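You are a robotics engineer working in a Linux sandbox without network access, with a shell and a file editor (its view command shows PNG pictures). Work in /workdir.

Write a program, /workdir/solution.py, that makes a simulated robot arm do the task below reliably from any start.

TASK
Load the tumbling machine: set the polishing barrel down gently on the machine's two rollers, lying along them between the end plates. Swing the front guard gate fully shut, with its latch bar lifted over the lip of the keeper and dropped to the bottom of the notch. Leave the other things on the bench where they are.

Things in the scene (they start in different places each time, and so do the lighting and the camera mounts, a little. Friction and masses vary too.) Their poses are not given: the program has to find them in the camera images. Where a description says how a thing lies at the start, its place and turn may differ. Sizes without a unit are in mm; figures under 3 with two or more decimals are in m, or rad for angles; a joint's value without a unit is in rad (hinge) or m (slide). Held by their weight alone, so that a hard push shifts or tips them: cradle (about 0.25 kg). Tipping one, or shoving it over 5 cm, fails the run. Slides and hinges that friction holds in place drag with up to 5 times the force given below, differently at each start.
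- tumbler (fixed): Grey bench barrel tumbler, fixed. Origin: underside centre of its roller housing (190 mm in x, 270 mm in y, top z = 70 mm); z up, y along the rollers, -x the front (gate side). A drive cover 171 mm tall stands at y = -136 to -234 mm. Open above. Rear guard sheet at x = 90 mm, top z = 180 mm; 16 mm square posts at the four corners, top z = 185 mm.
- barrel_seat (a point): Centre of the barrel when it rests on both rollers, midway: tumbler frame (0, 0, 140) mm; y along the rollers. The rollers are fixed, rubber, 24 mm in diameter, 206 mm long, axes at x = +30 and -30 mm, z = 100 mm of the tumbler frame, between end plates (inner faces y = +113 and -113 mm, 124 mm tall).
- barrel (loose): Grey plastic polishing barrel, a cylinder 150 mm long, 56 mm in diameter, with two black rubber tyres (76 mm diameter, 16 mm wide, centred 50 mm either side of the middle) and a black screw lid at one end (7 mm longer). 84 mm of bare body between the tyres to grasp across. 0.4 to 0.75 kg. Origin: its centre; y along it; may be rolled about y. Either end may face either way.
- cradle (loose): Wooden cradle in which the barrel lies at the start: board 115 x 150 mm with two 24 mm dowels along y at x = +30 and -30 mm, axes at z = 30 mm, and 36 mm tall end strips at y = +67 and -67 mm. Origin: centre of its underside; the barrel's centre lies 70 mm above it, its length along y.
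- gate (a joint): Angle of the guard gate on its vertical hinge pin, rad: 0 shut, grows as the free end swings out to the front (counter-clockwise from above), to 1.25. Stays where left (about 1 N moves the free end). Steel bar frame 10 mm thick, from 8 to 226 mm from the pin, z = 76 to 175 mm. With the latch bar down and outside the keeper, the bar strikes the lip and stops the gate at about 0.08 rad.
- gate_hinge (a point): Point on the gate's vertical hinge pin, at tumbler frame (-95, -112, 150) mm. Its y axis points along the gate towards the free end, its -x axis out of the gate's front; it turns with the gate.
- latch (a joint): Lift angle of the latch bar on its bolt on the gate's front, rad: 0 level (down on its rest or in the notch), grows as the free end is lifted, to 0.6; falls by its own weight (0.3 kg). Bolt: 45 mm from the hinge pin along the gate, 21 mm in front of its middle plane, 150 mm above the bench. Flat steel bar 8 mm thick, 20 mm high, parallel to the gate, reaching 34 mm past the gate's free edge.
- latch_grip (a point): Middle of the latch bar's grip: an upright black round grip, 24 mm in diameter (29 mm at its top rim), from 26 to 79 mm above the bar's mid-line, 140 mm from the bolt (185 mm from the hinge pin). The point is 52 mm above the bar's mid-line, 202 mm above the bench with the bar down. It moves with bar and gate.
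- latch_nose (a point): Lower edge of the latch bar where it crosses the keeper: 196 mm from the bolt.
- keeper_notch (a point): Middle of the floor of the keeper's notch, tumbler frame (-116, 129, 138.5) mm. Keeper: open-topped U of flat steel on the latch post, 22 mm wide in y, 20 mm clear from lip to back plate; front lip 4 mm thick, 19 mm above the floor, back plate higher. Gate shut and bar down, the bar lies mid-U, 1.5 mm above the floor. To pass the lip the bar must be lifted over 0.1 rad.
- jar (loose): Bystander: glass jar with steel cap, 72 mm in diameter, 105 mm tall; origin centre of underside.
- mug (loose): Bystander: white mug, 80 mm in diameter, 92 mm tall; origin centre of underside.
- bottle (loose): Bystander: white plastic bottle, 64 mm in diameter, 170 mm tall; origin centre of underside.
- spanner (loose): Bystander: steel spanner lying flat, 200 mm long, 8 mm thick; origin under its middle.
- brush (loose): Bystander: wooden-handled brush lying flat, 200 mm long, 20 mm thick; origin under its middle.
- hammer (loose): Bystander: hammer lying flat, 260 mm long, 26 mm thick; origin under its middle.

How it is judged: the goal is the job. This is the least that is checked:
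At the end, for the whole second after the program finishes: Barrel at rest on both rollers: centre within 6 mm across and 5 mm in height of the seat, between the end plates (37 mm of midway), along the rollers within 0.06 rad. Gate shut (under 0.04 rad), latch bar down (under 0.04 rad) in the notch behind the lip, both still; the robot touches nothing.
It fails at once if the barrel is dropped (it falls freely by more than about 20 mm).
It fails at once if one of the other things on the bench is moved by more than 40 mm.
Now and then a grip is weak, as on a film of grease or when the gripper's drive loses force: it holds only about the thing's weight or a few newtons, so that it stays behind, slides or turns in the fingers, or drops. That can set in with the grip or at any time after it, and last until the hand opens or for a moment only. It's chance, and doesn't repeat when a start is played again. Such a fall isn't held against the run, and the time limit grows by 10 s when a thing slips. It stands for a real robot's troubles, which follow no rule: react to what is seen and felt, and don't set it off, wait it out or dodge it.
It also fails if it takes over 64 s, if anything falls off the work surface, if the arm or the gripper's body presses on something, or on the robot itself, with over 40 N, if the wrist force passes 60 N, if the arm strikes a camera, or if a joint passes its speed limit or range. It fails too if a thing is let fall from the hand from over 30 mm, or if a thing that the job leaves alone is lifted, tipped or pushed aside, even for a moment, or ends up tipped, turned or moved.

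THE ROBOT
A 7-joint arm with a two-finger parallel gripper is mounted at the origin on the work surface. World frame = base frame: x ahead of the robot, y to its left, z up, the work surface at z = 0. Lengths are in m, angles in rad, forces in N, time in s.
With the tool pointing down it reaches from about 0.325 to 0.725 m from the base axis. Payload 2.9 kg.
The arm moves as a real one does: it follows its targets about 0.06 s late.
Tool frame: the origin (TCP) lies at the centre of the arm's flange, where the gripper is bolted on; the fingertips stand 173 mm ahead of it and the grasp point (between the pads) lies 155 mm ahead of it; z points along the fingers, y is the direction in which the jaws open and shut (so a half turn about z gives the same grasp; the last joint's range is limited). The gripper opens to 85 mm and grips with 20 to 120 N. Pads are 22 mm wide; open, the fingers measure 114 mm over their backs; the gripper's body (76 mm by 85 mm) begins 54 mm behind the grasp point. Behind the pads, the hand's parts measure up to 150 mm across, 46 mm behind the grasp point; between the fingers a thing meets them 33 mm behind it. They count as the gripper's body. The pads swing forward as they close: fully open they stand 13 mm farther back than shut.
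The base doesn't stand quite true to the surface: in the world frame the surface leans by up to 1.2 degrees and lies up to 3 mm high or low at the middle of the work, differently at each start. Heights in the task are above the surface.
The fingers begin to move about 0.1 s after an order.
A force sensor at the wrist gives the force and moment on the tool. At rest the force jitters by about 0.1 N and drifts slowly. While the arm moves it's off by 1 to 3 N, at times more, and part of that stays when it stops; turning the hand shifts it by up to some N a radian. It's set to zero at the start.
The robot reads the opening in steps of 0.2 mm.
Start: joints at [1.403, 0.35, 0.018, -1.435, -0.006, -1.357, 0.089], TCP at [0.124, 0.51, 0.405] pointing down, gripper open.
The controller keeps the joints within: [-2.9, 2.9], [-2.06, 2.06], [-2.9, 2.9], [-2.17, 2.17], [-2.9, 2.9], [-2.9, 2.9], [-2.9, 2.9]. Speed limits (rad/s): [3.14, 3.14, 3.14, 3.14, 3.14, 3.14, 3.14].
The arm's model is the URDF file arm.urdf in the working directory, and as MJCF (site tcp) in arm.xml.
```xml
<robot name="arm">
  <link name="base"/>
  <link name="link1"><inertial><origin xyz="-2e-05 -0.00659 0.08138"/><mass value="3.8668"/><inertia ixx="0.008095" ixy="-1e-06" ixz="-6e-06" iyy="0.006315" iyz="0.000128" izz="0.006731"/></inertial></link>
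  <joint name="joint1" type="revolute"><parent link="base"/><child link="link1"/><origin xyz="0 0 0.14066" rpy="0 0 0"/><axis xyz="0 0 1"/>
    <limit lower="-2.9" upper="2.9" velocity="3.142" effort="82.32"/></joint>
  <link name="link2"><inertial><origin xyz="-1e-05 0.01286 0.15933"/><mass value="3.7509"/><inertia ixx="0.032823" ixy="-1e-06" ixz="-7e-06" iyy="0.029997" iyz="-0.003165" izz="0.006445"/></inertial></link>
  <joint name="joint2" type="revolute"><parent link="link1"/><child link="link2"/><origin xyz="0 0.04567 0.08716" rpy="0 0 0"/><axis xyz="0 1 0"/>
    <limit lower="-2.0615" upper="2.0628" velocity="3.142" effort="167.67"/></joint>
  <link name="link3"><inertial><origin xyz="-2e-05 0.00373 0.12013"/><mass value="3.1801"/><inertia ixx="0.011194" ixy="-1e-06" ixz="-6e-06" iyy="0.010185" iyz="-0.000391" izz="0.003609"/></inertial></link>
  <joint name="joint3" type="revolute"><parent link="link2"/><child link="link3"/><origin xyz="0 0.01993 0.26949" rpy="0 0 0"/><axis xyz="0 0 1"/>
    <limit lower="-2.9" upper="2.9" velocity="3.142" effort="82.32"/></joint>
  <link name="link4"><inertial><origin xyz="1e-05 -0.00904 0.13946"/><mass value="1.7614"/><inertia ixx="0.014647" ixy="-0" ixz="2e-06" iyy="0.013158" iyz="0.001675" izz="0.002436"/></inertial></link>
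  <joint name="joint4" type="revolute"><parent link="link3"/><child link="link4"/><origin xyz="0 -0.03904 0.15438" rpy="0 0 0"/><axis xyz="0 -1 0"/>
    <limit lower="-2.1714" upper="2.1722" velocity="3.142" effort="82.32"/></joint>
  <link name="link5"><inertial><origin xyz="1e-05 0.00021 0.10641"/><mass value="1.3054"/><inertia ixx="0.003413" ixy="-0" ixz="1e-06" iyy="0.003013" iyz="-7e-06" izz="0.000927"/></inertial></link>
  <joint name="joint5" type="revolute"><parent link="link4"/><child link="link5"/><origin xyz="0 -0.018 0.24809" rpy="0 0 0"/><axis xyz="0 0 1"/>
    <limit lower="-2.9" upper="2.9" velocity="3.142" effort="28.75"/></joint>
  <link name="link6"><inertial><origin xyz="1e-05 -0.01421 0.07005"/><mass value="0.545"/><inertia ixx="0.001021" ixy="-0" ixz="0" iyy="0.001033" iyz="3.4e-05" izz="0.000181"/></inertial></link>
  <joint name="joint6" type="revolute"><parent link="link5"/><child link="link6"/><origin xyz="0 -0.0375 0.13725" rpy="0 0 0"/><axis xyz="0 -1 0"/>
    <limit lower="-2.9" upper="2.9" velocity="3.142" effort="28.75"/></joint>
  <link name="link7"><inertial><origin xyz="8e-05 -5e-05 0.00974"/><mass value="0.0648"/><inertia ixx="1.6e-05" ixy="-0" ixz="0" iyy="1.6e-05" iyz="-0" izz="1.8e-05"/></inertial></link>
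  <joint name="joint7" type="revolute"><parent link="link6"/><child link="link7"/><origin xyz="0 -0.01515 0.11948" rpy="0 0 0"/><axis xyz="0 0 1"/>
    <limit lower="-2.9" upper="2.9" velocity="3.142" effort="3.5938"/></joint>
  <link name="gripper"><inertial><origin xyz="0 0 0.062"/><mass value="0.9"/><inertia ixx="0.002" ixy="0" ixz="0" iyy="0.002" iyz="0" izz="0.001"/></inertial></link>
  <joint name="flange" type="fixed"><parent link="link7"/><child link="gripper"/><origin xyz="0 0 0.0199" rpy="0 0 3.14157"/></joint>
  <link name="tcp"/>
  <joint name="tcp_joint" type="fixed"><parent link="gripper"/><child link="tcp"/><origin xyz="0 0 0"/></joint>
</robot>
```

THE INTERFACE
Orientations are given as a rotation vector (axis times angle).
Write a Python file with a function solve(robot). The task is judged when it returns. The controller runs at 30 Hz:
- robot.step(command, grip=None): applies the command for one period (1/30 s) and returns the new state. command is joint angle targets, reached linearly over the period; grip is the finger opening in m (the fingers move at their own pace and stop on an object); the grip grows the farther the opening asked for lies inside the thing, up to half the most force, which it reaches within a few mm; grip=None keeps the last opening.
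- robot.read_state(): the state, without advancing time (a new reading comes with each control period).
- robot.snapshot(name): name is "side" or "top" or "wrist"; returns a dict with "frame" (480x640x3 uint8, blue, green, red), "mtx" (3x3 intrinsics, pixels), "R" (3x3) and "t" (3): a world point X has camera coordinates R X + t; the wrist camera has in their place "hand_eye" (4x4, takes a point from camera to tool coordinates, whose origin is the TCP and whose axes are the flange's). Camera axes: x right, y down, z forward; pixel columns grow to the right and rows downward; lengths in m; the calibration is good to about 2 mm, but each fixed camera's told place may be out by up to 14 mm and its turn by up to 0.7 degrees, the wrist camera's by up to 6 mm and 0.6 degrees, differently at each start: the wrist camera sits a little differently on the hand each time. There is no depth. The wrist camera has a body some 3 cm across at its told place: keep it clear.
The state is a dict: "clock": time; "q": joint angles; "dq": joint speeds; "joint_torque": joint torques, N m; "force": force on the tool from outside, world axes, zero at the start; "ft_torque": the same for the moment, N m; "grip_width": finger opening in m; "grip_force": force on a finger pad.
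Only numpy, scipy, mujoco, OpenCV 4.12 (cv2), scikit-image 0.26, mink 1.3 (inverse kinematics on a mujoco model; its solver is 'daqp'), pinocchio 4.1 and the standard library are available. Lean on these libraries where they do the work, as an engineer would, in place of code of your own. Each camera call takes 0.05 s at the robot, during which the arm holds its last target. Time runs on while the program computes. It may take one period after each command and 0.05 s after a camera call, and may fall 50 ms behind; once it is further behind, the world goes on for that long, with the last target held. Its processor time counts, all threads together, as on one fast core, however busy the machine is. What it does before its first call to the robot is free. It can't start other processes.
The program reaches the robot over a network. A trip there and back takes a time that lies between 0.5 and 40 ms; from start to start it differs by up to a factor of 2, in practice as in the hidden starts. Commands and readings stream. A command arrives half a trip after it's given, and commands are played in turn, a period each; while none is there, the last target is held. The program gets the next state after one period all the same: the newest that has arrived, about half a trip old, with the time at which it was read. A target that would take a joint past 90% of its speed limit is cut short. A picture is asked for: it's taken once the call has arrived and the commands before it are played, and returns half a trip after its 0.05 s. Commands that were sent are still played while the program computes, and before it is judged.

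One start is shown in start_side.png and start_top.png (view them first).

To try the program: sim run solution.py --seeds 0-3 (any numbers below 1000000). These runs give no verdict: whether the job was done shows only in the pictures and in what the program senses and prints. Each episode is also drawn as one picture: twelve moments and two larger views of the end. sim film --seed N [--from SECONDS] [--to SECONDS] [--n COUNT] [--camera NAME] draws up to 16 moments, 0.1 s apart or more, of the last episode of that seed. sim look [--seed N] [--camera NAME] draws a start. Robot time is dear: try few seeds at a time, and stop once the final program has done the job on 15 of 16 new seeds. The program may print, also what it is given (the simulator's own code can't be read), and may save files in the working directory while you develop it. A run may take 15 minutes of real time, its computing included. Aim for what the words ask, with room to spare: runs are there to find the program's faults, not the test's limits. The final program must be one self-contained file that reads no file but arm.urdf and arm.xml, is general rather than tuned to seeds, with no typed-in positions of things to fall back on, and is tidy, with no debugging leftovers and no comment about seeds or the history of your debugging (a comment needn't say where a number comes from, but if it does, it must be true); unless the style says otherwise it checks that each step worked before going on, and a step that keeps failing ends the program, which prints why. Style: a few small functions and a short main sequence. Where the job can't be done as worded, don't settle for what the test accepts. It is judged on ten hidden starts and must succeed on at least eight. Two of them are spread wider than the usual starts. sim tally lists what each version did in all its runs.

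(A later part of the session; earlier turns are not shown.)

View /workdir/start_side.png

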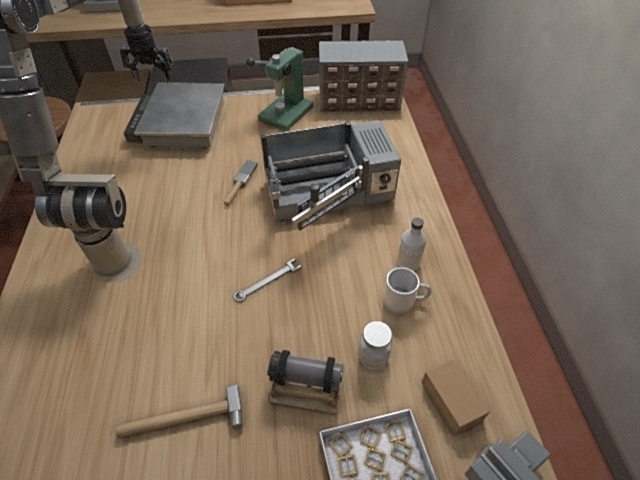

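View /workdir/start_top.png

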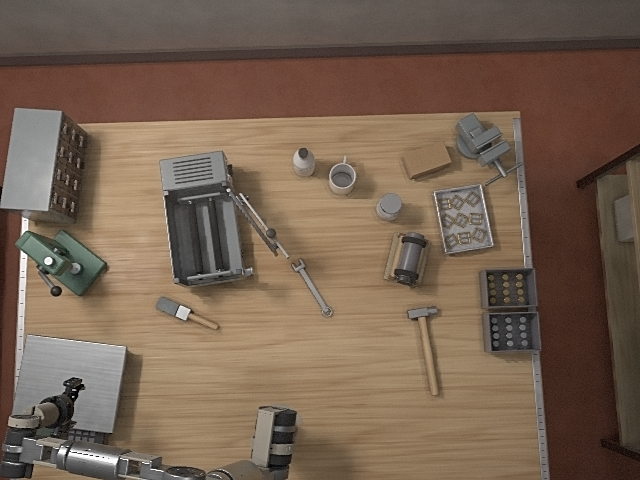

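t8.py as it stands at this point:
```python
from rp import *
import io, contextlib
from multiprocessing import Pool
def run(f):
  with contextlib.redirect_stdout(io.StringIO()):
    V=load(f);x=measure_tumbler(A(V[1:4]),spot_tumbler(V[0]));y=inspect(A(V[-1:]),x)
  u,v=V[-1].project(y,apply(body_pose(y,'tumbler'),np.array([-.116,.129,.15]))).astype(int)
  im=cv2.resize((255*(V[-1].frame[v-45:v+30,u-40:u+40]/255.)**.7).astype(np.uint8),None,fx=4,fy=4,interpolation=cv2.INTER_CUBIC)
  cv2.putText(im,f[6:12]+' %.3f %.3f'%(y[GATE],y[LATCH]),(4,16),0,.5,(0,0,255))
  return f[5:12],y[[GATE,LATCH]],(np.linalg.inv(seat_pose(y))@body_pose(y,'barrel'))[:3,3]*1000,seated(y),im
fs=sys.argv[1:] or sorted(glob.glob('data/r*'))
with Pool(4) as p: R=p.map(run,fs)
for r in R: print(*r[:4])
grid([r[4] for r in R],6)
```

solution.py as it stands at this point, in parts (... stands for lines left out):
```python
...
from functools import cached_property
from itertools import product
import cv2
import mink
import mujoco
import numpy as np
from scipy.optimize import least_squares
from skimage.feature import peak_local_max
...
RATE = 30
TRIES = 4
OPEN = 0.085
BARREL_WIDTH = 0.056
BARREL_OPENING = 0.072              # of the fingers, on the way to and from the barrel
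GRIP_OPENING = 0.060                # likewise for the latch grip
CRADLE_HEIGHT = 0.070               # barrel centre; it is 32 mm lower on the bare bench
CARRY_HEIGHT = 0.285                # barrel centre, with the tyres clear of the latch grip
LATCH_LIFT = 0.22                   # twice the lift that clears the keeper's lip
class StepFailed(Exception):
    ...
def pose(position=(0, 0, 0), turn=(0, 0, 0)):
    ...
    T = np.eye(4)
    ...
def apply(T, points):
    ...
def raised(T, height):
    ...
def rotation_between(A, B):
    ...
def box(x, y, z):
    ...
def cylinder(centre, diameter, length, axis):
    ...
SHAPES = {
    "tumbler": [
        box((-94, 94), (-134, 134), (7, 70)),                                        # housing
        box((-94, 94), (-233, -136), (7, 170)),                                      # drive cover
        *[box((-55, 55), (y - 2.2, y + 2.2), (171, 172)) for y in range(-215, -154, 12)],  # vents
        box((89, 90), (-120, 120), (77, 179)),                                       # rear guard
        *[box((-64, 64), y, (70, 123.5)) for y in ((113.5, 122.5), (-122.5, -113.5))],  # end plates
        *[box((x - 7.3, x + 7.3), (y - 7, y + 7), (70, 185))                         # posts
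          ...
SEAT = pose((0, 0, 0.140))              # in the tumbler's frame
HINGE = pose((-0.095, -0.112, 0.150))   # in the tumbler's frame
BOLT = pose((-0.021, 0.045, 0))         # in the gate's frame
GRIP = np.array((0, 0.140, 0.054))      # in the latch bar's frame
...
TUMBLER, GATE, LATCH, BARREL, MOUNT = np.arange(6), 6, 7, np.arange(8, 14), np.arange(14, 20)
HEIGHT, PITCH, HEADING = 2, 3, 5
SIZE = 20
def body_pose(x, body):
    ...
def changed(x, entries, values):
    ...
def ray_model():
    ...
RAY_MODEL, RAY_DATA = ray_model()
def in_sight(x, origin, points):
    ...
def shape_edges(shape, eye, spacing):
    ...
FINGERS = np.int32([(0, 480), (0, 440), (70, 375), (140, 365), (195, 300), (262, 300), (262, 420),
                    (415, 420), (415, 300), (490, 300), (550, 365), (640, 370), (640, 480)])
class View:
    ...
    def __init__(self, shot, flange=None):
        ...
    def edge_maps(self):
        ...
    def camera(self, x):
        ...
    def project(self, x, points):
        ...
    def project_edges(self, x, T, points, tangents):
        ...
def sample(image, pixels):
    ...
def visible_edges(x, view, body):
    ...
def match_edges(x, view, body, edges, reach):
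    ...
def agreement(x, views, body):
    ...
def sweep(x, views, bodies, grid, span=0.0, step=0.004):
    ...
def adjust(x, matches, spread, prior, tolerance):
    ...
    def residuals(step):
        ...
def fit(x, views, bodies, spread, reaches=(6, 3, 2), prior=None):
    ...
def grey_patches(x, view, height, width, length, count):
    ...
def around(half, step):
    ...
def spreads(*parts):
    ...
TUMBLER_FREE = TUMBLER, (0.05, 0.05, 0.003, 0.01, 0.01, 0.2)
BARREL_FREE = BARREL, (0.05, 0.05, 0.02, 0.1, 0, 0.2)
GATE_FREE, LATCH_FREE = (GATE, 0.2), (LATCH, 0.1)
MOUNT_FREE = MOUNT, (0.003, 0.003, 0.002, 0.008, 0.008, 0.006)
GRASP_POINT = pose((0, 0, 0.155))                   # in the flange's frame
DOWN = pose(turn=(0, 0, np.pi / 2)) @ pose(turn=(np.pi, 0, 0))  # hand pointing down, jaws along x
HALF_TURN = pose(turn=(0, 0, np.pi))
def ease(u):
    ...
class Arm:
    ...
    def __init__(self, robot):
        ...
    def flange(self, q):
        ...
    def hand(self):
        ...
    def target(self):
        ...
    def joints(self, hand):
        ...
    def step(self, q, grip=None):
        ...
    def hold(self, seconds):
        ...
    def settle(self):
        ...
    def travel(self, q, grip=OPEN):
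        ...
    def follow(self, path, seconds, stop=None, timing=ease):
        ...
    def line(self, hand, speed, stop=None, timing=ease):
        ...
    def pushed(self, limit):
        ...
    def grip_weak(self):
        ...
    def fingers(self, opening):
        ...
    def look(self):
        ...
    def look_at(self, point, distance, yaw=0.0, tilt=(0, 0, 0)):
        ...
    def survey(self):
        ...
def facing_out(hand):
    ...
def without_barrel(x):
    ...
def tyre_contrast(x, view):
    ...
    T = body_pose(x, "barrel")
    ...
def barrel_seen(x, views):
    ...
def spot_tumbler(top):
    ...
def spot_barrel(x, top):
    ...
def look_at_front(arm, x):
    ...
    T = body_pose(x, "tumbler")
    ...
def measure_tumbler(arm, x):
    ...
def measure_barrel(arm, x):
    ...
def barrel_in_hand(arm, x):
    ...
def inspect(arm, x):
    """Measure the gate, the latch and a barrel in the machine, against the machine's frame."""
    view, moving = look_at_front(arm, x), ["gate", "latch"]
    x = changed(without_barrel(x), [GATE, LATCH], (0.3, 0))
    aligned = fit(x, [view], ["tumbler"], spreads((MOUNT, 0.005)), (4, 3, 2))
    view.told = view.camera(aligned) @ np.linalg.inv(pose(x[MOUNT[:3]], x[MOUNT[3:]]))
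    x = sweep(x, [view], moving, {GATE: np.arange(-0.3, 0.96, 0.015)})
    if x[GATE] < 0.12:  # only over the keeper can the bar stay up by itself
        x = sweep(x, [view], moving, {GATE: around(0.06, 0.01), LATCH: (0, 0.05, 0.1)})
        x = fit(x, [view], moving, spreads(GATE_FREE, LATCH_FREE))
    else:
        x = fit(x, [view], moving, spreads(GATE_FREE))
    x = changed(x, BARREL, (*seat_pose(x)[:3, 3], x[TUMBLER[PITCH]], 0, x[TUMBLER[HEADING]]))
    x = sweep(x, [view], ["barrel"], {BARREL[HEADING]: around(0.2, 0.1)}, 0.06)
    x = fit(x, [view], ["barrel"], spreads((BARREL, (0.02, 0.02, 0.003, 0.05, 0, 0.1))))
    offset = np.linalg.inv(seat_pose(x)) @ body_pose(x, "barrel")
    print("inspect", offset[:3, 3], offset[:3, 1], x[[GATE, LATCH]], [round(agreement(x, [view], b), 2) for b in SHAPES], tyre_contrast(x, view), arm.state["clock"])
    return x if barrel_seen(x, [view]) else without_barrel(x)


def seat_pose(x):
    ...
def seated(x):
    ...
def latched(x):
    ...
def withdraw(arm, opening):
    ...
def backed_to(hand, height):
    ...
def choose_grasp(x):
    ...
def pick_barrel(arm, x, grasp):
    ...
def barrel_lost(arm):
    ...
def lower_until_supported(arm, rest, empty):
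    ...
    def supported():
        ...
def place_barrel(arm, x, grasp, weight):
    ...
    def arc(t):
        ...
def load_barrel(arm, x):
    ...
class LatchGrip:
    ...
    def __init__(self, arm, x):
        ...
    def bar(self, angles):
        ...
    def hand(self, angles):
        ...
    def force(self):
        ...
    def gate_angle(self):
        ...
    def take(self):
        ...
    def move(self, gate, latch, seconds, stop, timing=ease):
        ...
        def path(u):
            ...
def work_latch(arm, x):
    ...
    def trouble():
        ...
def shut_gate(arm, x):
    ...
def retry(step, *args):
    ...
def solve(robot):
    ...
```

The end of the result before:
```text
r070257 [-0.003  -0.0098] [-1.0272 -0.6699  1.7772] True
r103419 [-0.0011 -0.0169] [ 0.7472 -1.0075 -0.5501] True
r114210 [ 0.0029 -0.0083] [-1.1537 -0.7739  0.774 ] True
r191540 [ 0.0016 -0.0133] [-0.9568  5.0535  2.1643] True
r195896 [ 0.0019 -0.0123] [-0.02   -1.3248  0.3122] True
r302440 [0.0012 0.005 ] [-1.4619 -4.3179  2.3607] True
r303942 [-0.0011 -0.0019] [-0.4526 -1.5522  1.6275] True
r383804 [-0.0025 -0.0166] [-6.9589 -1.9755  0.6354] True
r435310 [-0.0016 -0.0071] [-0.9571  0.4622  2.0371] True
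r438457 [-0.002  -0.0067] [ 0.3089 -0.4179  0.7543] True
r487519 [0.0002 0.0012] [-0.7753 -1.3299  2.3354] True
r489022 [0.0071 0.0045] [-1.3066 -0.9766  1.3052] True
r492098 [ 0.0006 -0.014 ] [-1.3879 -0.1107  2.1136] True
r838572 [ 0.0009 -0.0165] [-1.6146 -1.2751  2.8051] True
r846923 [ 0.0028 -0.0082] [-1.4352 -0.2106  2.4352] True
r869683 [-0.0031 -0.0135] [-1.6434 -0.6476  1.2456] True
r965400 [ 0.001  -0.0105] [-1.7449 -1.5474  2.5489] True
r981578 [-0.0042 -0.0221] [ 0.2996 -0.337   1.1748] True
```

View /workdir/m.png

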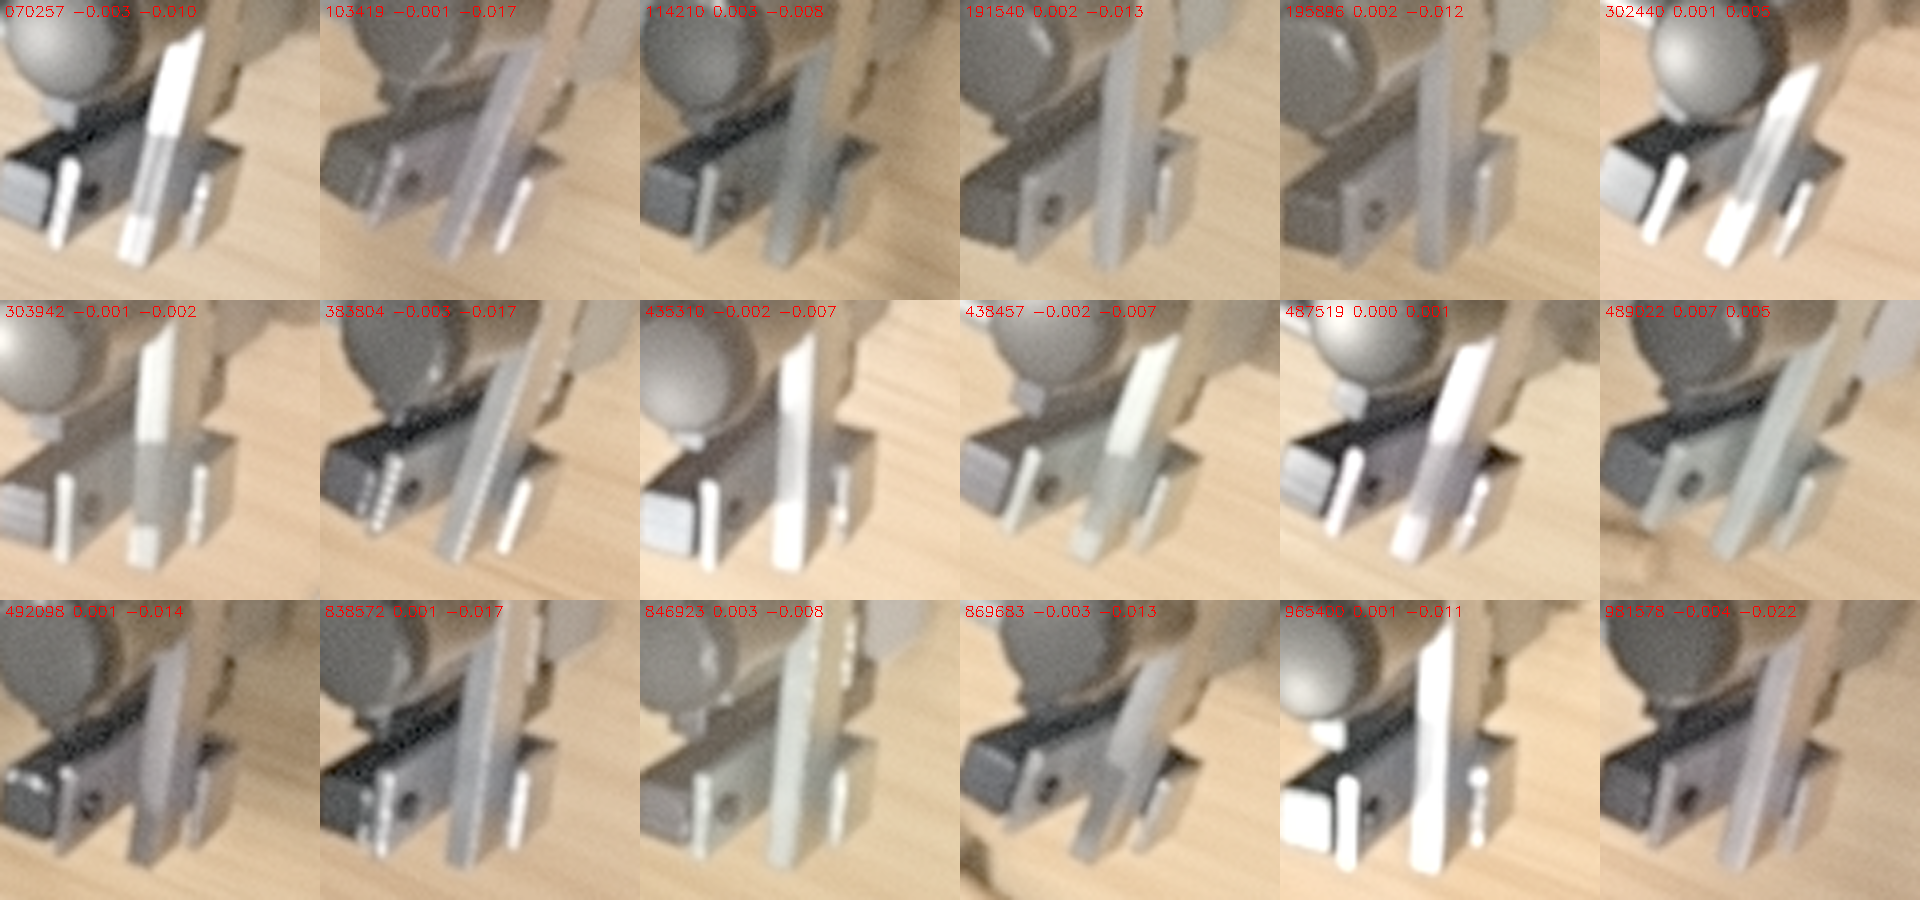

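```bash
cd /workdir; python - <<'E'
s=open('solution.py').read()
a='''around(0.2, 0.1)}, 0.06)
'''
assert s.count(a)==1
s=s.replace(a,a+'''    x = sweep(x, [view], ["barrel"], {BARREL[HEADING]: around(0.06, 0.02)}, 0.009, 0.001)
''').replace('''spreads((BARREL, (0.02, 0.02, 0.003, 0.05, 0, 0.1))))''','''spreads((BARREL, (0.02, 0.02, 0.003, 0.05, 0, 0.1))), (3, 2, 2))''')
open('solution.py','w').write(s)
E
OMP_NUM_THREADS=1 python t8.py | cut -c1-70
cat > faultA.txt <<'E'

_place, _work, _n = place_barrel, work_latch, [0, 0]
def place_barrel(arm, x, grasp, weight):
    _n[0] += 1
    if _n[0] > 1: return _place(arm, x, grasp, weight)
    rest = pose((0.38, -0.12 + 0.2, 0.041), (0, 0, 1.0)) @ DOWN
    rest = facing_out(pose((0.33, -0.02, 0.041), (0, 0, 0.9)) @ DOWN)
    empty = arm.state["force"][2] + weight
    arm.line(raised(arm.target(), .09), .2); arm.line(raised(rest, .1), .25)
    lower_until_supported(arm, rest, arm.hold(.2)[2] + weight)
def work_latch(arm, x):
    global LATCH_LIFT
    _n[1] += 1
    LATCH_LIFT = 0.02 if _n[1] == 1 else 0.22
    _work(arm, x)
E
cat > faultB.txt <<'E'

_step, _n = Arm.step, [0]
def step(self, q, grip=None):
    h = self.hand()[:3, 3]
    if _n[0] == 0 and self.state["grip_force"] > 40 and DROP:
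        _n[0] = 1; print("DROP", h, self.state["clock"])
    if 0 < _n[0] < 9:
        _n[0] += 1; grip = 0.062 if _n[0] < 6 else 0.03
    _step(self, q, grip)
Arm.step = step
E
cat solution.py faultA.txt wrap.txt > fa.py; sim run fa.py --seeds 7
(cat solution.py; sed 's/DROP:/h[1] > -0.27 and h[2] > .2:/' faultB.txt; cat wrap.txt) > fb.py; sim run fb.py --seeds 0
```

```text
r070257 [-0.003  -0.0098] [-1.0585 -0.692   1.8147] True
r103419 [-0.0011 -0.0169] [ 0.8676 -1.0134 -0.6595] True
r114210 [ 0.0029 -0.0083] [-0.9492 -0.8206  0.4134] True
r191540 [ 0.0016 -0.0133] [-1.0382  5.0629  2.1849] True
r195896 [ 0.0019 -0.0123] [-0.0264 -1.3234  0.4146] True
r302440 [0.0012 0.005 ] [-1.3916 -4.2991  2.2749] True
r303942 [-0.0011 -0.0019] [-0.3438 -1.5809  1.3568] True
r383804 [-0.0025 -0.0166] [-1.4129 -1.2129  2.2997] True
r435310 [-0.0016 -0.0071] [-0.7896  0.4762  1.914 ] True
r438457 [-0.002  -0.0067] [ 0.6459 -0.4609  0.4307] True
r487519 [0.0002 0.0012] [ 0.4242 -1.4985  1.7879] True
r489022 [0.0071 0.0045] [-1.2202 -0.9805  1.1894] True
r492098 [ 0.0006 -0.014 ] [-0.7548 -0.2443  1.1549] True
r838572 [ 0.0009 -0.0165] [-1.5954 -1.3241  2.7914] True
r846923 [ 0.0028 -0.0082] [-1.4101 -0.185   2.4154] True
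r869683 [-0.0031 -0.0135] [-0.5669 -0.8696 -0.7057] True
r965400 [ 0.001  -0.0105] [-1.4882 -1.6056  2.1838] True
r981578 [-0.0042 -0.0221] [ 1.0019 -0.3973  0.2556] True
seed 7: ran (63.45 s, 2.8 s of it while the program computed)
  peaks (forces smoothed over 0.04 s; joint_speed as a share of its limit): {'wrist_N': 19.23, 'joint_speed': 0.63}
  printed:
    tumbler [ 0.5999  0.1996  0.0084 -0.0091 -0.0086  1.6125  0.7514] [ 0.0014  0.0024 -0.0014  0.0093 -0.0039  0.0068] [0.84, 0.87, 0.87]
    [0.88, 0.84, 0.78]
    spot [3.53, 2.24, 1.64, 2.18, 1.81, 1.89]
    barrel [ 0.5577 -0.3063  0.07    0.0308  0.      1.3486] 0.8795518207282913 [0.43, 0.42] 10.5
    held [ 0.0004 -0.0002 -0.0001] [ 1.     -0.001  -0.0098] 0.6754385964912281 14.8
    weight 6.713614839606497 64.19118762016296
    load_barrel: the hand cannot reach [ 0.33  -0.02   0.121].
    barrel [ 0.5561 -0.3189  0.0517  0.0664  0.      1.3678] 0.5444444444444444 [0.24, 0.16] 22.2833
    load_barrel: the wrist camera does not find the barrel.
    spot [3.47, 1.64, 2.21, 2.15, 1.77, 1.94]
    barrel [ 0.3735 -0.0512  0.0408  0.0125  0.      0.8853] 0.7988980716253443 [0.43, 0.43] 28.425
    held [-0.0019 -0.0004  0.0008] [0.9999 0.0055 0.0096] 0.6666666666666666 32.9833
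    weight 6.778406148268401 64.26533460617065
    held [-0.0017 -0.0001  0.0016] [1.     0.0052 0.0022] 0.7391304347826086 36.6333
    touch [ 0.0001 -0.0001  0.0029] [-1.5461  0.2532  2.6503]
    inspect [-0.0003  0.0013  0.0004] [ 0.0115  0.9999 -0.0092] [0.754 0.   ] [0.82, 0.88, 0.94, 0.86] 0.43300813 40.9833
    shut 0.07436586295201875 [-14.3537  -1.5933  -4.9217] 0.005275774878099747 48.0833
    down [-2.0447 -1.4376  6.762 ] [ 0.0744 -0.01  ] 0.005009411021123617
    inspect [-0.0007  0.0012  0.001 ] [ 0.0156  0.9997 -0.0185] [ 0.0852 -0.004 ] [0.83, 0.92, 0.85, 0.86] 0.4279968 52.1833
    shut_gate: the gate stands at 0.09 rad and the latch bar at -0.00 rad.
    shut -0.0019574586293340523 [-8.9065 -4.2865 -4.2187] 0.010371001928624146 57.7583
    down [-0.9079 -2.1957  2.6008] [-0.002 -0.01 ] 0.0005876992499030944
    inspect [-0.0005  0.0015  0.0008] [ 0.0118  0.9998 -0.0151] [ 0.0001 -0.0165] [0.87, 0.94, 0.85, 0.89] 0.4241147 61.8917
    Done: the barrel is on the rollers and the gate is shut and latched.
    data/r114210.pkl
seed 7 drawn, picture: /workdir/pics/film_24_7.png
1 run
seed 0: ran (51.68 s, 2.47 s of it while the program computed)
  peaks (forces smoothed over 0.04 s; joint_speed as a share of its limit): {'wrist_N': 13.42, 'joint_speed': 0.63}
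  printed:
    tumbler [ 0.6106  0.1641  0.0069 -0.0005 -0.0065  1.3513  0.8789] [-0.0018 -0.0003 -0.0013  0.0083  0.0011  0.0095] [0.82, 0.83, 0.9]
    [0.87, 0.83, 0.75]
    spot [3.62, 2.41, 2.09, 2.14, 1.82, 1.65]
    barrel [ 0.4959 -0.3923  0.0719  0.0203  0.      1.5977] 0.8864864864864865 [0.43, 0.43] 10.3833
    held [0.0002 0.001  0.0035] [ 0.9998 -0.0035 -0.0202] 0.8035714285714286 14.9333
    weight 4.900251949100225 63.87073516845703
    DROP [ 0.5264 -0.2598  0.2893] 16.7
    The barrel slipped out of the hand.
    inspect [-0.0339 -0.0489 -0.0007] [ 0.1004  0.9948 -0.0175] [0.7385 0.    ] [0.83, 0.88, 0.94, 0.51] -0.55558455 19.0
    load_barrel: the barrel is not on the rollers.
    spot [3.49, 1.73, 1.98, 2.09, 2.18, 2.3]
    barrel [ 0.613  -0.2771  0.0396  0.0105  0.      1.682 ] 0.9363395225464191 [0.44, 0.44] 25.5083
    held [-0.0018  0.0006 -0.    ] [ 0.9993 -0.001   0.0379] 0.6542056074766355 30.1333
    weight 5.1183829080693055 63.89333724975586
    held [-0.0009  0.0005  0.0059] [0.9987 0.0017 0.0516] 0.8135593220338984 33.775
    touch [0.0006 0.0004 0.0028] [ 1.2444 -2.1556  5.3102]
    inspect [ 0.0019 -0.0021  0.0006] [-0.0237  0.9997 -0.005 ] [0.7381 0.    ] [0.8, 0.87, 0.93, 0.77] 0.44238228 38.3917
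    shut -0.0023321742678761304 [-11.5753  -3.8221  -3.923 ] -0.006615051916295148 46.0583
    down [-4.4742  2.8305  8.0419] [-0.0023 -0.0018] 0.009871106794530978
    inspect [-0.0002 -0.002   0.0016] [-0.0102  0.9999  0.0038] [0.0041 0.0072] [0.81, 0.85, 0.79, 0.84] 0.44656378 50.1583
    Done: the barrel is on the rollers and the gate is shut and latched.
    data/r302440.pkl
seed 0 drawn, picture: /workdir/pics/film_25_0.png
1 run
```

View /workdir/pics/film_25_0.png

```bash
cd /workdir; sed -n '/^# -* the arm/,$p' solution.py
```

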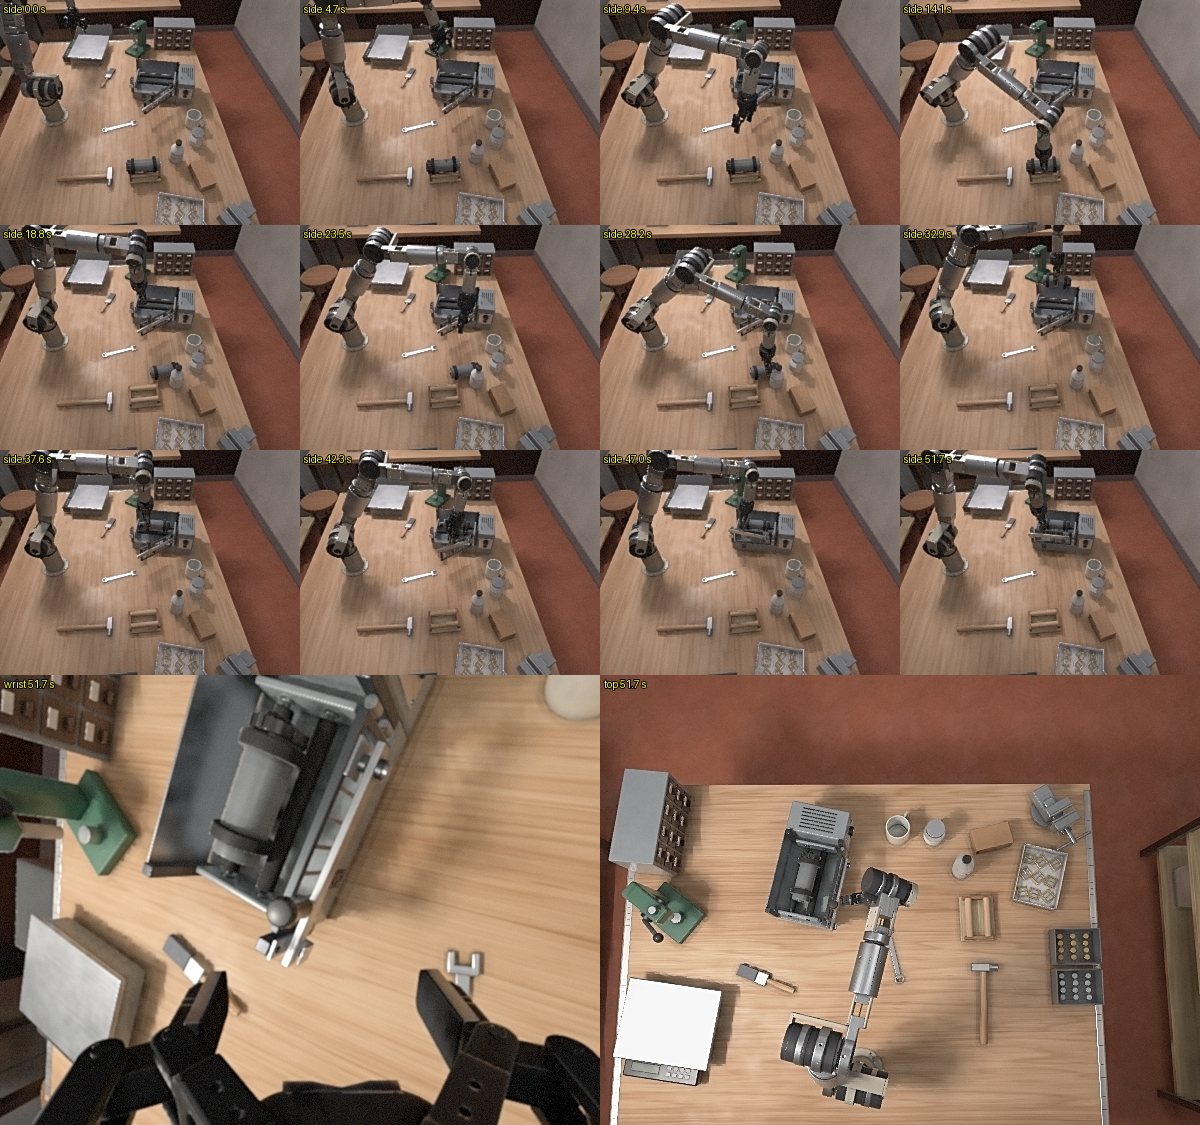

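```text
# ---------------------------------------------------------------- the arm

GRASP_POINT = pose((0, 0, 0.155))                   # in the flange's frame
DOWN = pose(turn=(0, 0, np.pi / 2)) @ pose(turn=(np.pi, 0, 0))  # hand pointing down, jaws along x
HALF_TURN = pose(turn=(0, 0, np.pi))


def ease(u):
    return u ** 3 * (10 - 15 * u + 6 * u * u)


class Arm:
    """Motion and sensing in terms of the hand's pose at the grasp point."""

    def __init__(self, robot):
        model = mujoco.MjModel.from_xml_path("arm.xml")
        self.config = mink.Configuration(model)
        self.reach = mink.FrameTask("tcp", "site", 1.0, 0.5, lm_damping=1e-3)
        self.elbow_up = mink.PostureTask(model, cost=[0, 0, 0.02, 0, 0, 0, 0])
        self.elbow_up.set_target(np.zeros(7))
        self.robot, self.state = robot, robot.read_state()
        self.q = np.array(self.state["q"])
        self.start = self.target()
        self.hand_eye = robot.snapshot("wrist")["hand_eye"]

    def flange(self, q):
        self.config.update(q)
        return self.config.get_transform_frame_to_world("tcp", "site").as_matrix()

    def hand(self):
        """Measured pose of the hand."""
        return self.flange(self.state["q"]) @ GRASP_POINT

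    def target(self):
        """Commanded pose of the hand."""
        return self.flange(self.q) @ GRASP_POINT

    def joints(self, hand):
        """Joint angles for a hand pose, found from the present ones."""
        self.config.update(self.q)
        self.reach.set_target(mink.SE3.from_matrix(hand @ np.linalg.inv(GRASP_POINT)))
        for _ in range(40):
            v = mink.solve_ik(self.config, [self.reach, self.elbow_up], 1.0, "daqp", damping=1e-4)
            self.config.integrate_inplace(v, min(1, 0.3 / (abs(v).max() + 1e-9)))
            if abs(self.reach.compute_error(self.config)).max() < 1e-4:
                return self.config.q.copy()
        raise StepFailed(f"the hand cannot reach {hand[:3, 3].round(3)}")

    def step(self, q, grip=None):
        self.q, self.state = q, self.robot.step(q, grip)

    def hold(self, seconds):
        """Stay put; returns the mean force over the time."""
        forces = []
        for _ in range(round(seconds * RATE)):
            self.step(self.q)
            forces.append(self.state["force"])
        return np.mean(forces, 0)

    def settle(self):
        """Wait for the arm to stop ringing."""
        calm = 0
        for _ in range(20):
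            self.step(self.q)
            calm = calm + 1 if abs(self.state["dq"][:4]).max() < 0.02 else 0
            if calm == 3:
                return

    def travel(self, q, grip=OPEN):
        """Move in joint space, high above the bench."""
        start, change = self.q, q - self.q
        ticks = int(RATE * max(0.55 + 1.0 * abs(change[:4]).max(), 0.4 + 0.8 * abs(change).max()))
        for i in range(1, ticks + 1):
            self.step(start + change * ease(i / ticks), grip)

    def follow(self, path, seconds, stop=None, timing=ease):
        """Track path(0..1); returns True if stop() cut it short."""
        ticks = max(1, round(seconds * RATE))
        for i in range(1, ticks + 1):
            self.step(self.joints(path(timing(i / ticks))))
            if stop and stop():
                return True
        return False

    def line(self, hand, speed, stop=None, timing=ease):
        """Move straight at the given mean speed; returns True if stop() cut it short."""
        start = self.target()
        shift, turn = hand[:3, 3] - start[:3, 3], rotation_between(start, hand)
        seconds = max(np.linalg.norm(shift) / speed, np.linalg.norm(turn)) + 0.25 * (timing is ease)
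        return self.follow(lambda u: pose(shift * u) @ start @ pose(turn=turn * u), seconds, stop, timing)

    def pushed(self, limit):
        """A stop test: the force has changed by more than limit from what it is now."""
        before = np.array(self.state["force"])
        return lambda: np.linalg.norm(self.state["force"] - before) > limit

    def grip_weak(self):
        """Whether the pad force has fallen well below that of a sound grip, about 60 N."""
        return self.state["grip_force"] < 45

    def fingers(self, opening):
        """Order an opening and wait until the fingers stand still; returns the opening reached."""
        widths = []
        while len(widths) < 8 or (np.ptp(widths[-4:]) > 0.0005 and len(widths) < 2 * RATE):
            self.step(self.q, opening)
            widths.append(self.state["grip_width"])
        return widths[-1]

    def look(self):
        self.settle()
        shot = self.robot.snapshot("wrist")
        return View(shot, self.flange((self.state["q"] + self.robot.read_state()["q"]) / 2))

    def look_at(self, point, distance, yaw=0.0, tilt=(0, 0, 0)):
        """Take a wrist picture of a point; yaw and tilt are relative to its bearing from the base."""
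        bearing = pose(turn=(0, 0, np.arctan2(point[1], point[0])))
        turn = bearing @ pose(turn=tilt) @ pose(turn=(0, 0, yaw - np.pi / 2)) @ DOWN
        above_fingers = apply(self.hand_eye, distance * np.array([0, -0.2, 0.98]))
        self.travel(self.joints(pose(point) @ turn @ pose(-above_fingers) @ GRASP_POINT))
        return self.look()

    def survey(self):
        """Take a top picture with the arm out of the way, raised over its start."""
        self.travel(self.joints(raised(self.start, 0.08)))
        return View(self.robot.snapshot("top"))


def facing_out(hand):
    """Of a hand pose and its half turn, the one with the wrist camera away from the base."""
    return hand if hand[:2, 0] @ hand[:2, 3] > 0 else hand @ HALF_TURN


# ---------------------------------------------------------------- finding things

def without_barrel(x):
    """The estimate with the barrel's place marked as unknown."""
    return changed(x, BARREL[HEIGHT], -1)


def tyre_contrast(x, view):
    """How much darker both tyres look than the body between them, from 0 to 1."""
    T = body_pose(x, "barrel")
    eye = apply(np.linalg.inv(T), view.camera(x)[:3, 3])
    angles = np.arctan2(eye[2], eye[0]) + around(0.6, 0.2)
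    rings = [[(r * np.cos(a), y, r * np.sin(a)) for a in angles]
             for y, r in ((-0.05, 0.038), (0.05, 0.038), (-0.015, 0.028), (0.015, 0.028))]
    shade = np.median(sample(view.smooth, view.project(x, apply(T, np.array(rings)))), axis=(1, 2))
    return 1 - shade[:2].max() / shade[2:].min()


def barrel_seen(x, views):
    return agreement(x, views, "barrel") > 0.55 and max(tyre_contrast(x, v) for v in views) > 0.15


def spot_tumbler(top):
    """Rough pose of the tumbler and its gate from the top camera."""
    x, guesses = without_barrel(changed(np.zeros(SIZE), GATE, 0.62)), []
    for _, px, py, heading in grey_patches(x, top, 0.1, 0.2, 0.37, 1):
        for h in (heading, heading + np.pi):
            guess = changed(x, TUMBLER, (px - 0.05 * np.sin(h), py + 0.05 * np.cos(h), 0, 0, 0, h))
            guesses.append(sweep(guess, [top], ["tumbler"], {TUMBLER[HEADING]: around(0.125, 0.025)}, 0.028))
    if not guesses:
        raise StepFailed("the top camera shows no tumbler")
    x = max(guesses, key=lambda guess: agreement(guess, [top], "tumbler"))
    return sweep(x, [top], ["gate", "latch"], {GATE: around(0.62, 0.02)})


def spot_barrel(x, top):
    """Rough pose of the barrel from the top camera."""
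    guesses = []
    for score, px, py, heading in grey_patches(x, top, CRADLE_HEIGHT, 0.064, 0.157, 6):
        guess = changed(x, BARREL, (px, py, CRADLE_HEIGHT, 0, 0, heading))
        guess = sweep(guess, [top], ["barrel"], {BARREL[HEADING]: around(0.15, 0.05)}, 0.016)
        score += 2 * agreement(guess, [top], "barrel") + 2 * max(0, tyre_contrast(guess, top))
        guesses.append((score, guess))
    if not guesses:
        raise StepFailed("the top camera shows no barrel")
    print("spot", [round(g[0], 2) for g in guesses])
    return max(guesses, key=lambda guess: guess[0])[1]


def look_at_front(arm, x):
    """Wrist picture from in front of the gate, showing the latch and the rollers."""
    T = body_pose(x, "tumbler")
    point = apply(T, np.array([-0.07, 0.02, 0.14]))
    lean = apply(pose(turn=(0, 0, -np.arctan2(point[1], point[0]))), -0.5 * T[:3, 1])
    return arm.look_at(point, 0.35, tilt=lean)


def measure_tumbler(arm, x):
    """Fine pose of the tumbler and its gate, and the wrist camera's mounting error."""
    point = apply(body_pose(x, "tumbler"), np.array([-0.03, -0.02, 0.13]))
    views = [arm.look_at(point, 0.33, 1.0), arm.look_at(point, 0.34, -1.1, (0, -0.3, 0)),
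             look_at_front(arm, x)]
    prior, bodies = x, ["tumbler", "gate", "latch"]
    matches, span = [], 0.048
    for view in views:  # each on its own first: they disagree until the mounting error is known
        grid = {TUMBLER[HEADING]: around(0.04, 0.02), TUMBLER[HEIGHT]: around(0.006, 0.006)}
        x, span = sweep(x, [view], ["tumbler"], grid, span, 0.003), 0.03
        x = fit(x, [view], ["tumbler"], spreads((TUMBLER, 0.03)), (6, 4, 3))
        matches.append((view, "tumbler", *match_edges(x, view, "tumbler", visible_edges(x, view, "tumbler"), 2)))
    x = adjust(x, matches, spreads(TUMBLER_FREE, MOUNT_FREE), prior, 20)
    x = sweep(x, views, ["gate", "latch"], {GATE: around(0.15, 0.01)})
    x = fit(x, views, bodies, spreads(TUMBLER_FREE, GATE_FREE, MOUNT_FREE), (4, 3, 3, 2, 2), prior)
    print("tumbler", x[:7], x[MOUNT], [round(agreement(x, views, body), 2) for body in bodies])
    print([round(agreement(x, [v], "tumbler"), 2) for v in views])
    if min(*(agreement(x, [view], "tumbler") for view in views), agreement(x, views, "latch")) < 0.55:
        raise StepFailed("the tumbler's model does not match the wrist pictures")
    return x


def measure_barrel(arm, x):
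    """Fine pose of the barrel from two wrist pictures taken around its rough pose."""
    point = x[BARREL[:3]]
    distance = max(0.3, 0.42 - point[2])
    views = [arm.look_at(point, distance, tilt=tilt) for tilt in ((-0.25, 0, 0), (0.05, 0.1, 0))]
    grid = {BARREL[HEADING]: around(0.1, 0.05), BARREL[HEIGHT]: (-0.032, -0.016, 0, 0.01)}
    x = sweep(x, views, ["barrel"], grid, 0.052)
    x = fit(x, views, ["barrel"], spreads(BARREL_FREE), (8, 5, 3, 2))
    print("barrel", x[BARREL], agreement(x, views, "barrel"), [round(tyre_contrast(x, v), 2) for v in views], arm.state["clock"])
    return x if barrel_seen(x, views) else without_barrel(x)


def barrel_in_hand(arm, x):
    """How far the held barrel lies beyond the grasp point, and its turn about the jaw axis.

    Returns None if the wrist picture does not show it there.
    """
    view, hand = arm.look(), arm.hand()
    along = hand[:3, 0]
    x = changed(x, BARREL, (*hand[:3, 3], np.arcsin(along[2]), 0, np.arctan2(-along[0], along[1])))
    grid = {BARREL[PITCH]: around(0.32, 0.04), BARREL[HEIGHT]: np.arange(-0.021, 0.004, 0.003)}
    x = sweep(x, [view], ["barrel"], grid, 0.003, 0.0015)
    x = fit(x, [view], ["barrel"], spreads((BARREL, (0.005, 0.005, 0.01, 0.1, 0, 0.01))), (10, 6, 4, 2))
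    held = np.linalg.inv(hand) @ body_pose(x, "barrel")
    print("held", held[:3, 3], held[:3, 1], agreement(x, [view], "barrel"), arm.state["clock"])
    if agreement(x, [view], "barrel") < 0.4:
        return None
    return held[2, 3], np.arcsin(held[2, 1])


def inspect(arm, x):
    """Measure the gate, the latch and a barrel in the machine, against the machine's frame."""
    view, moving = look_at_front(arm, x), ["gate", "latch"]
    x = changed(without_barrel(x), [GATE, LATCH], (0.3, 0))
    aligned = fit(x, [view], ["tumbler"], spreads((MOUNT, 0.005)), (4, 3, 2))
    view.told = view.camera(aligned) @ np.linalg.inv(pose(x[MOUNT[:3]], x[MOUNT[3:]]))
    x = sweep(x, [view], moving, {GATE: np.arange(-0.3, 0.96, 0.015)})
    if x[GATE] < 0.12:  # only over the keeper can the bar stay up by itself
        x = sweep(x, [view], moving, {GATE: around(0.06, 0.01), LATCH: (0, 0.05, 0.1)})
        x = fit(x, [view], moving, spreads(GATE_FREE, LATCH_FREE))
    else:
        x = fit(x, [view], moving, spreads(GATE_FREE))
    x = changed(x, BARREL, (*seat_pose(x)[:3, 3], x[TUMBLER[PITCH]], 0, x[TUMBLER[HEADING]]))
    x = sweep(x, [view], ["barrel"], {BARREL[HEADING]: around(0.2, 0.1)}, 0.06)
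    x = sweep(x, [view], ["barrel"], {BARREL[HEADING]: around(0.06, 0.02)}, 0.009, 0.001)
    x = fit(x, [view], ["barrel"], spreads((BARREL, (0.02, 0.02, 0.003, 0.05, 0, 0.1))), (3, 2, 2))
    offset = np.linalg.inv(seat_pose(x)) @ body_pose(x, "barrel")
    print("inspect", offset[:3, 3], offset[:3, 1], x[[GATE, LATCH]], [round(agreement(x, [view], b), 2) for b in SHAPES], tyre_contrast(x, view), arm.state["clock"])
    return x if barrel_seen(x, [view]) else without_barrel(x)


def seat_pose(x):
    return body_pose(x, "tumbler") @ SEAT


def seated(x):
    """Whether the barrel lies in the groove between the rollers, allowing for measuring error."""
    offset = np.linalg.inv(seat_pose(x)) @ body_pose(x, "barrel")
    return abs(offset[1, 1]) > np.cos(0.06) and np.all(abs(offset[:3, 3]) < (0.008, 0.037, 0.008))


def latched(x):
    return x[GATE] < 0.03 and x[LATCH] < 0.05


# ---------------------------------------------------------------- the job

def withdraw(arm, opening):
    """Open the hand and back it out along its fingers."""
    arm.fingers(opening)
    hand = arm.target()
    arm.line(backed_to(hand, max(CARRY_HEIGHT, hand[2, 3])), 0.22)


def backed_to(hand, height):
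    """The hand's pose drawn back along its fingers to the given height."""
    return hand @ pose((0, 0, (height - hand[2, 3]) / hand[2, 2]))


def choose_grasp(x):
    """The most upright grasp across the barrel that the machine and its gate leave room for."""
    slabs = (((-0.012, 0.012), 0.051, 0.014),    # fingers: x range, half width, z in the hand's frame
             ((-0.020, 0.020), 0.075, -0.046),   # knuckles
             ((-0.040, 0.040), 0.045, -0.054),   # gripper body
             ((0.060, 0.100), 0.025, -0.105),    # wrist camera
             ((-0.075, 0.075), 0.033, 0.0))      # the barrel on its way out
    outline = np.array([(a, b, z) for length, width, z in slabs
                        for a in np.linspace(*length, 9) for b in np.linspace(-width, width, 17)])
    upright = facing_out(body_pose(x, "barrel") @ DOWN)
    for lean, flip in product((0, 0.15, -0.15, 0.3, -0.3), (np.eye(4), HALF_TURN)):
        grasp = upright @ flip @ pose(turn=(lean, 0, 0)) @ pose((0, 0, -0.002))
        if in_sight(without_barrel(x), apply(grasp, np.array([0, 0, -5])), apply(grasp, outline)).all():
            return grasp
    raise StepFailed("the barrel lies too close to the machine to be grasped")


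def pick_barrel(arm, x, grasp):
    """Grasp the barrel between its tyres and lift it just clear; returns its weight."""
    arm.travel(arm.joints(backed_to(grasp, CARRY_HEIGHT - 0.02)), BARREL_OPENING)
    above = grasp @ pose((0, 0, -0.065))
    if arm.line(above, 0.17, arm.pushed(10)) or arm.line(grasp, 0.07, arm.pushed(10)):
        raise StepFailed("the hand met something on its way down to the barrel")
    empty = arm.hold(0.15)[2]
    width = arm.fingers(0.03)
    if abs(width - BARREL_WIDTH) > 0.005:
        raise StepFailed(f"the fingers closed to {width * 1000:.0f} mm, not on the barrel's body")
    if not arm.line(grasp @ pose((0, 0, -0.010)), 0.04, arm.grip_weak):
        held = barrel_in_hand(arm, x)
        weight = empty - arm.hold(0.1)[2]
        print("weight", weight, arm.state["grip_force"])
        if weight > 2.5 and held and held[0] < 0.009 and abs(held[1]) < 0.08 and not arm.grip_weak():
            return weight
    lower_until_supported(arm, grasp, empty)
    raise StepFailed("the barrel slipped in the fingers")


def barrel_lost(arm):
    return arm.state["grip_width"] < BARREL_WIDTH - 0.006


def lower_until_supported(arm, rest, empty):
    """Lower the hand towards rest until the vertical force is back at that of the empty hand."""
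    def supported():
        return arm.state["force"][2] > empty - 0.5 or barrel_lost(arm)

    near = raised(rest, 0.010)
    drop = arm.target()[2, 3] - near[2, 3]
    if supported() or (drop > 0 and arm.line(near, max(0.06, drop), supported)):
        return
    arm.line(raised(rest, -0.015), 0.015, supported, timing=float)


def place_barrel(arm, x, grasp, weight):
    """Carry the held barrel over the rollers and lower it until they take its weight."""
    start, seat = arm.target(), facing_out(seat_pose(x) @ DOWN)
    top, end = backed_to(start, CARRY_HEIGHT), raised(seat, 0.04)
    rise, shift, swing = top[:3, 3] - start[:3, 3], end[:3, 3] - top[:3, 3], rotation_between(start, end)

    def arc(t):
        up, across, down = (ease(np.clip((t - a) / (b - a), 0, 1))
                            for a, b in ((0, 0.4), (0.25, 0.82), (0.72, 1)))
        return pose(rise * up + shift * (across, across, down)) @ start @ pose(turn=swing * across)

    empty = arm.state["force"][2] + weight
    if arm.follow(lambda u: arc(0.3 * u), 1.0, arm.grip_weak, timing=float):
        arm.hold(0.2)
        lower_until_supported(arm, grasp, empty)
        raise StepFailed("the grip weakened while lifting the barrel")
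    if arm.follow(lambda u: arc(0.3 + 0.7 * u), 2.33, lambda: barrel_lost(arm), timing=float):
        print("The barrel slipped out of the hand.")
        return
    depth, turn = barrel_in_hand(arm, x) or (0.01, 0)
    rest = seat @ pose(turn=(0, turn, 0)) @ pose((0, 0, -depth))
    lower_until_supported(arm, rest, arm.hold(0.1)[2] + weight)
    print("touch", (arm.hand() - rest)[:3, 3], arm.hold(0.1))


def load_barrel(arm, x):
    """One try at getting the barrel onto the rollers from wherever it lies. Updates x."""
    if x[BARREL[HEIGHT]] < 0:
        x[:] = spot_barrel(x, arm.survey())
    x[:] = measure_barrel(arm, x)
    if x[BARREL[HEIGHT]] < 0:
        raise StepFailed("the wrist camera does not find the barrel")
    grasp = choose_grasp(x)
    try:
        place_barrel(arm, x, grasp, pick_barrel(arm, x, grasp))
    finally:
        withdraw(arm, BARREL_OPENING)
    x[:] = inspect(arm, x)
    if not seated(x):
        raise StepFailed("the barrel is not on the rollers")


class LatchGrip:
    """Leads the hand along the arcs that the gate's hinge and the bar's bolt allow the grip."""

    def __init__(self, arm, x):
        self.arm, self.x, self.angles = arm, x, x[[GATE, LATCH]]
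        self.give, self.flip, self.empty = 0.0, np.eye(4), None
        midway = self.hand((x[GATE] / 2, 0))
        self.flip = np.linalg.inv(midway) @ facing_out(midway)

    def bar(self, angles):
        return body_pose(changed(self.x, [GATE, LATCH], angles), "latch")

    def hand(self, angles):
        return self.bar(angles) @ pose(GRIP * (1 + self.give)) @ DOWN @ self.flip

    def force(self):
        """Force on the hand in the bar's axes: -x out of the gate's front, z up."""
        return (self.arm.state["force"] - self.empty) @ self.bar(self.angles)[:3, :3]

    def gate_angle(self):
        """The gate's angle as the hand's measured position tells it."""
        to_hinge = np.linalg.inv(body_pose(self.x, "tumbler") @ HINGE)
        now, shut = (apply(to_hinge, T[:3, 3]) for T in (self.arm.hand(), self.hand((0, self.angles[1]))))
        return np.arctan2(now[1], now[0]) - np.arctan2(shut[1], shut[0])

    def take(self):
        grasp = self.hand(self.angles)
        self.arm.travel(self.arm.joints(raised(grasp, 0.07)), GRIP_OPENING)
        self.arm.settle()
        if self.arm.line(grasp, 0.08, self.arm.pushed(10)):
            raise StepFailed("the hand met something on its way down to the latch grip")
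        self.empty = self.arm.hold(0.2)
        width = self.arm.fingers(0.0)
        if not 0.018 < width < 0.034:
            raise StepFailed(f"the fingers closed to {width * 1000:.0f} mm, not on the latch grip")

    def move(self, gate, latch, seconds, stop, timing=ease):
        """Move to the given angles, yielding to force along the line from the bolt to the grip."""
        start = self.angles

        def path(u):
            strain = self.force() @ GRIP / np.linalg.norm(GRIP)
            self.give = np.clip(self.give + 2e-4 * (strain - np.clip(strain, -3, 3)), -0.06, 0.06)
            self.angles = start + u * (np.array([gate, latch]) - start)
            return self.hand(self.angles)

        return self.arm.follow(path, seconds, stop, timing)


def work_latch(arm, x):
    """Lift the latch bar by its grip, swing the gate until it stops and lower the bar."""
    def trouble():
        return arm.grip_weak() or np.linalg.norm(grip.force()) > 25

    grip, opened, near = LatchGrip(arm, x), x[GATE], min(x[GATE], 0.12)
    grip.take()
    if (grip.move(opened, LATCH_LIFT, 0.9, trouble)
            or grip.move(near, LATCH_LIFT, 0.2 + 3 * (opened - near), trouble)):
        print("The latch grip slipped or met resistance.")
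    else:
        grip.move(-0.06, LATCH_LIFT, (near + 0.06) / 0.11, lambda: grip.force()[0] < -12, float)
    arm.hold(0.1)
    stop = grip.gate_angle()
    print("shut", stop, grip.force(), grip.give, arm.state["clock"])
    grip.move(stop, grip.angles[1], 0.4, None)
    grip.move(stop, -0.01, 1.4, lambda: grip.force()[2] > 7)
    print("down", grip.force(), grip.angles, grip.give)


def shut_gate(arm, x):
    """One try at shutting and latching the gate. Updates x."""
    try:
        work_latch(arm, x)
    finally:
        withdraw(arm, GRIP_OPENING)
        x[:] = inspect(arm, x)
    if not latched(x):
        raise StepFailed(f"the gate stands at {x[GATE]:.2f} rad and the latch bar at {x[LATCH]:.2f} rad")


def retry(step, *args):
    """Repeat a step until it works, at most TRIES times."""
    for _ in range(TRIES):
        try:
            return step(*args)
        except StepFailed as why:
            print(f"{step.__name__}: {why}.")
    raise StepFailed(f"{step.__name__} failed {TRIES} times")


def solve(robot):
    arm = Arm(robot)
    try:
        top = View(robot.snapshot("top"))
        x = retry(measure_tumbler, arm, spot_tumbler(top))
        x = spot_barrel(x, top)
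        retry(load_barrel, arm, x)
        retry(shut_gate, arm, x)
        if not seated(x):
            raise StepFailed("the barrel is not seen on the rollers after shutting the gate")
        print("Done: the barrel is on the rollers and the gate is shut and latched.")
    except StepFailed as why:
        print(f"Giving up: {why}.")
```

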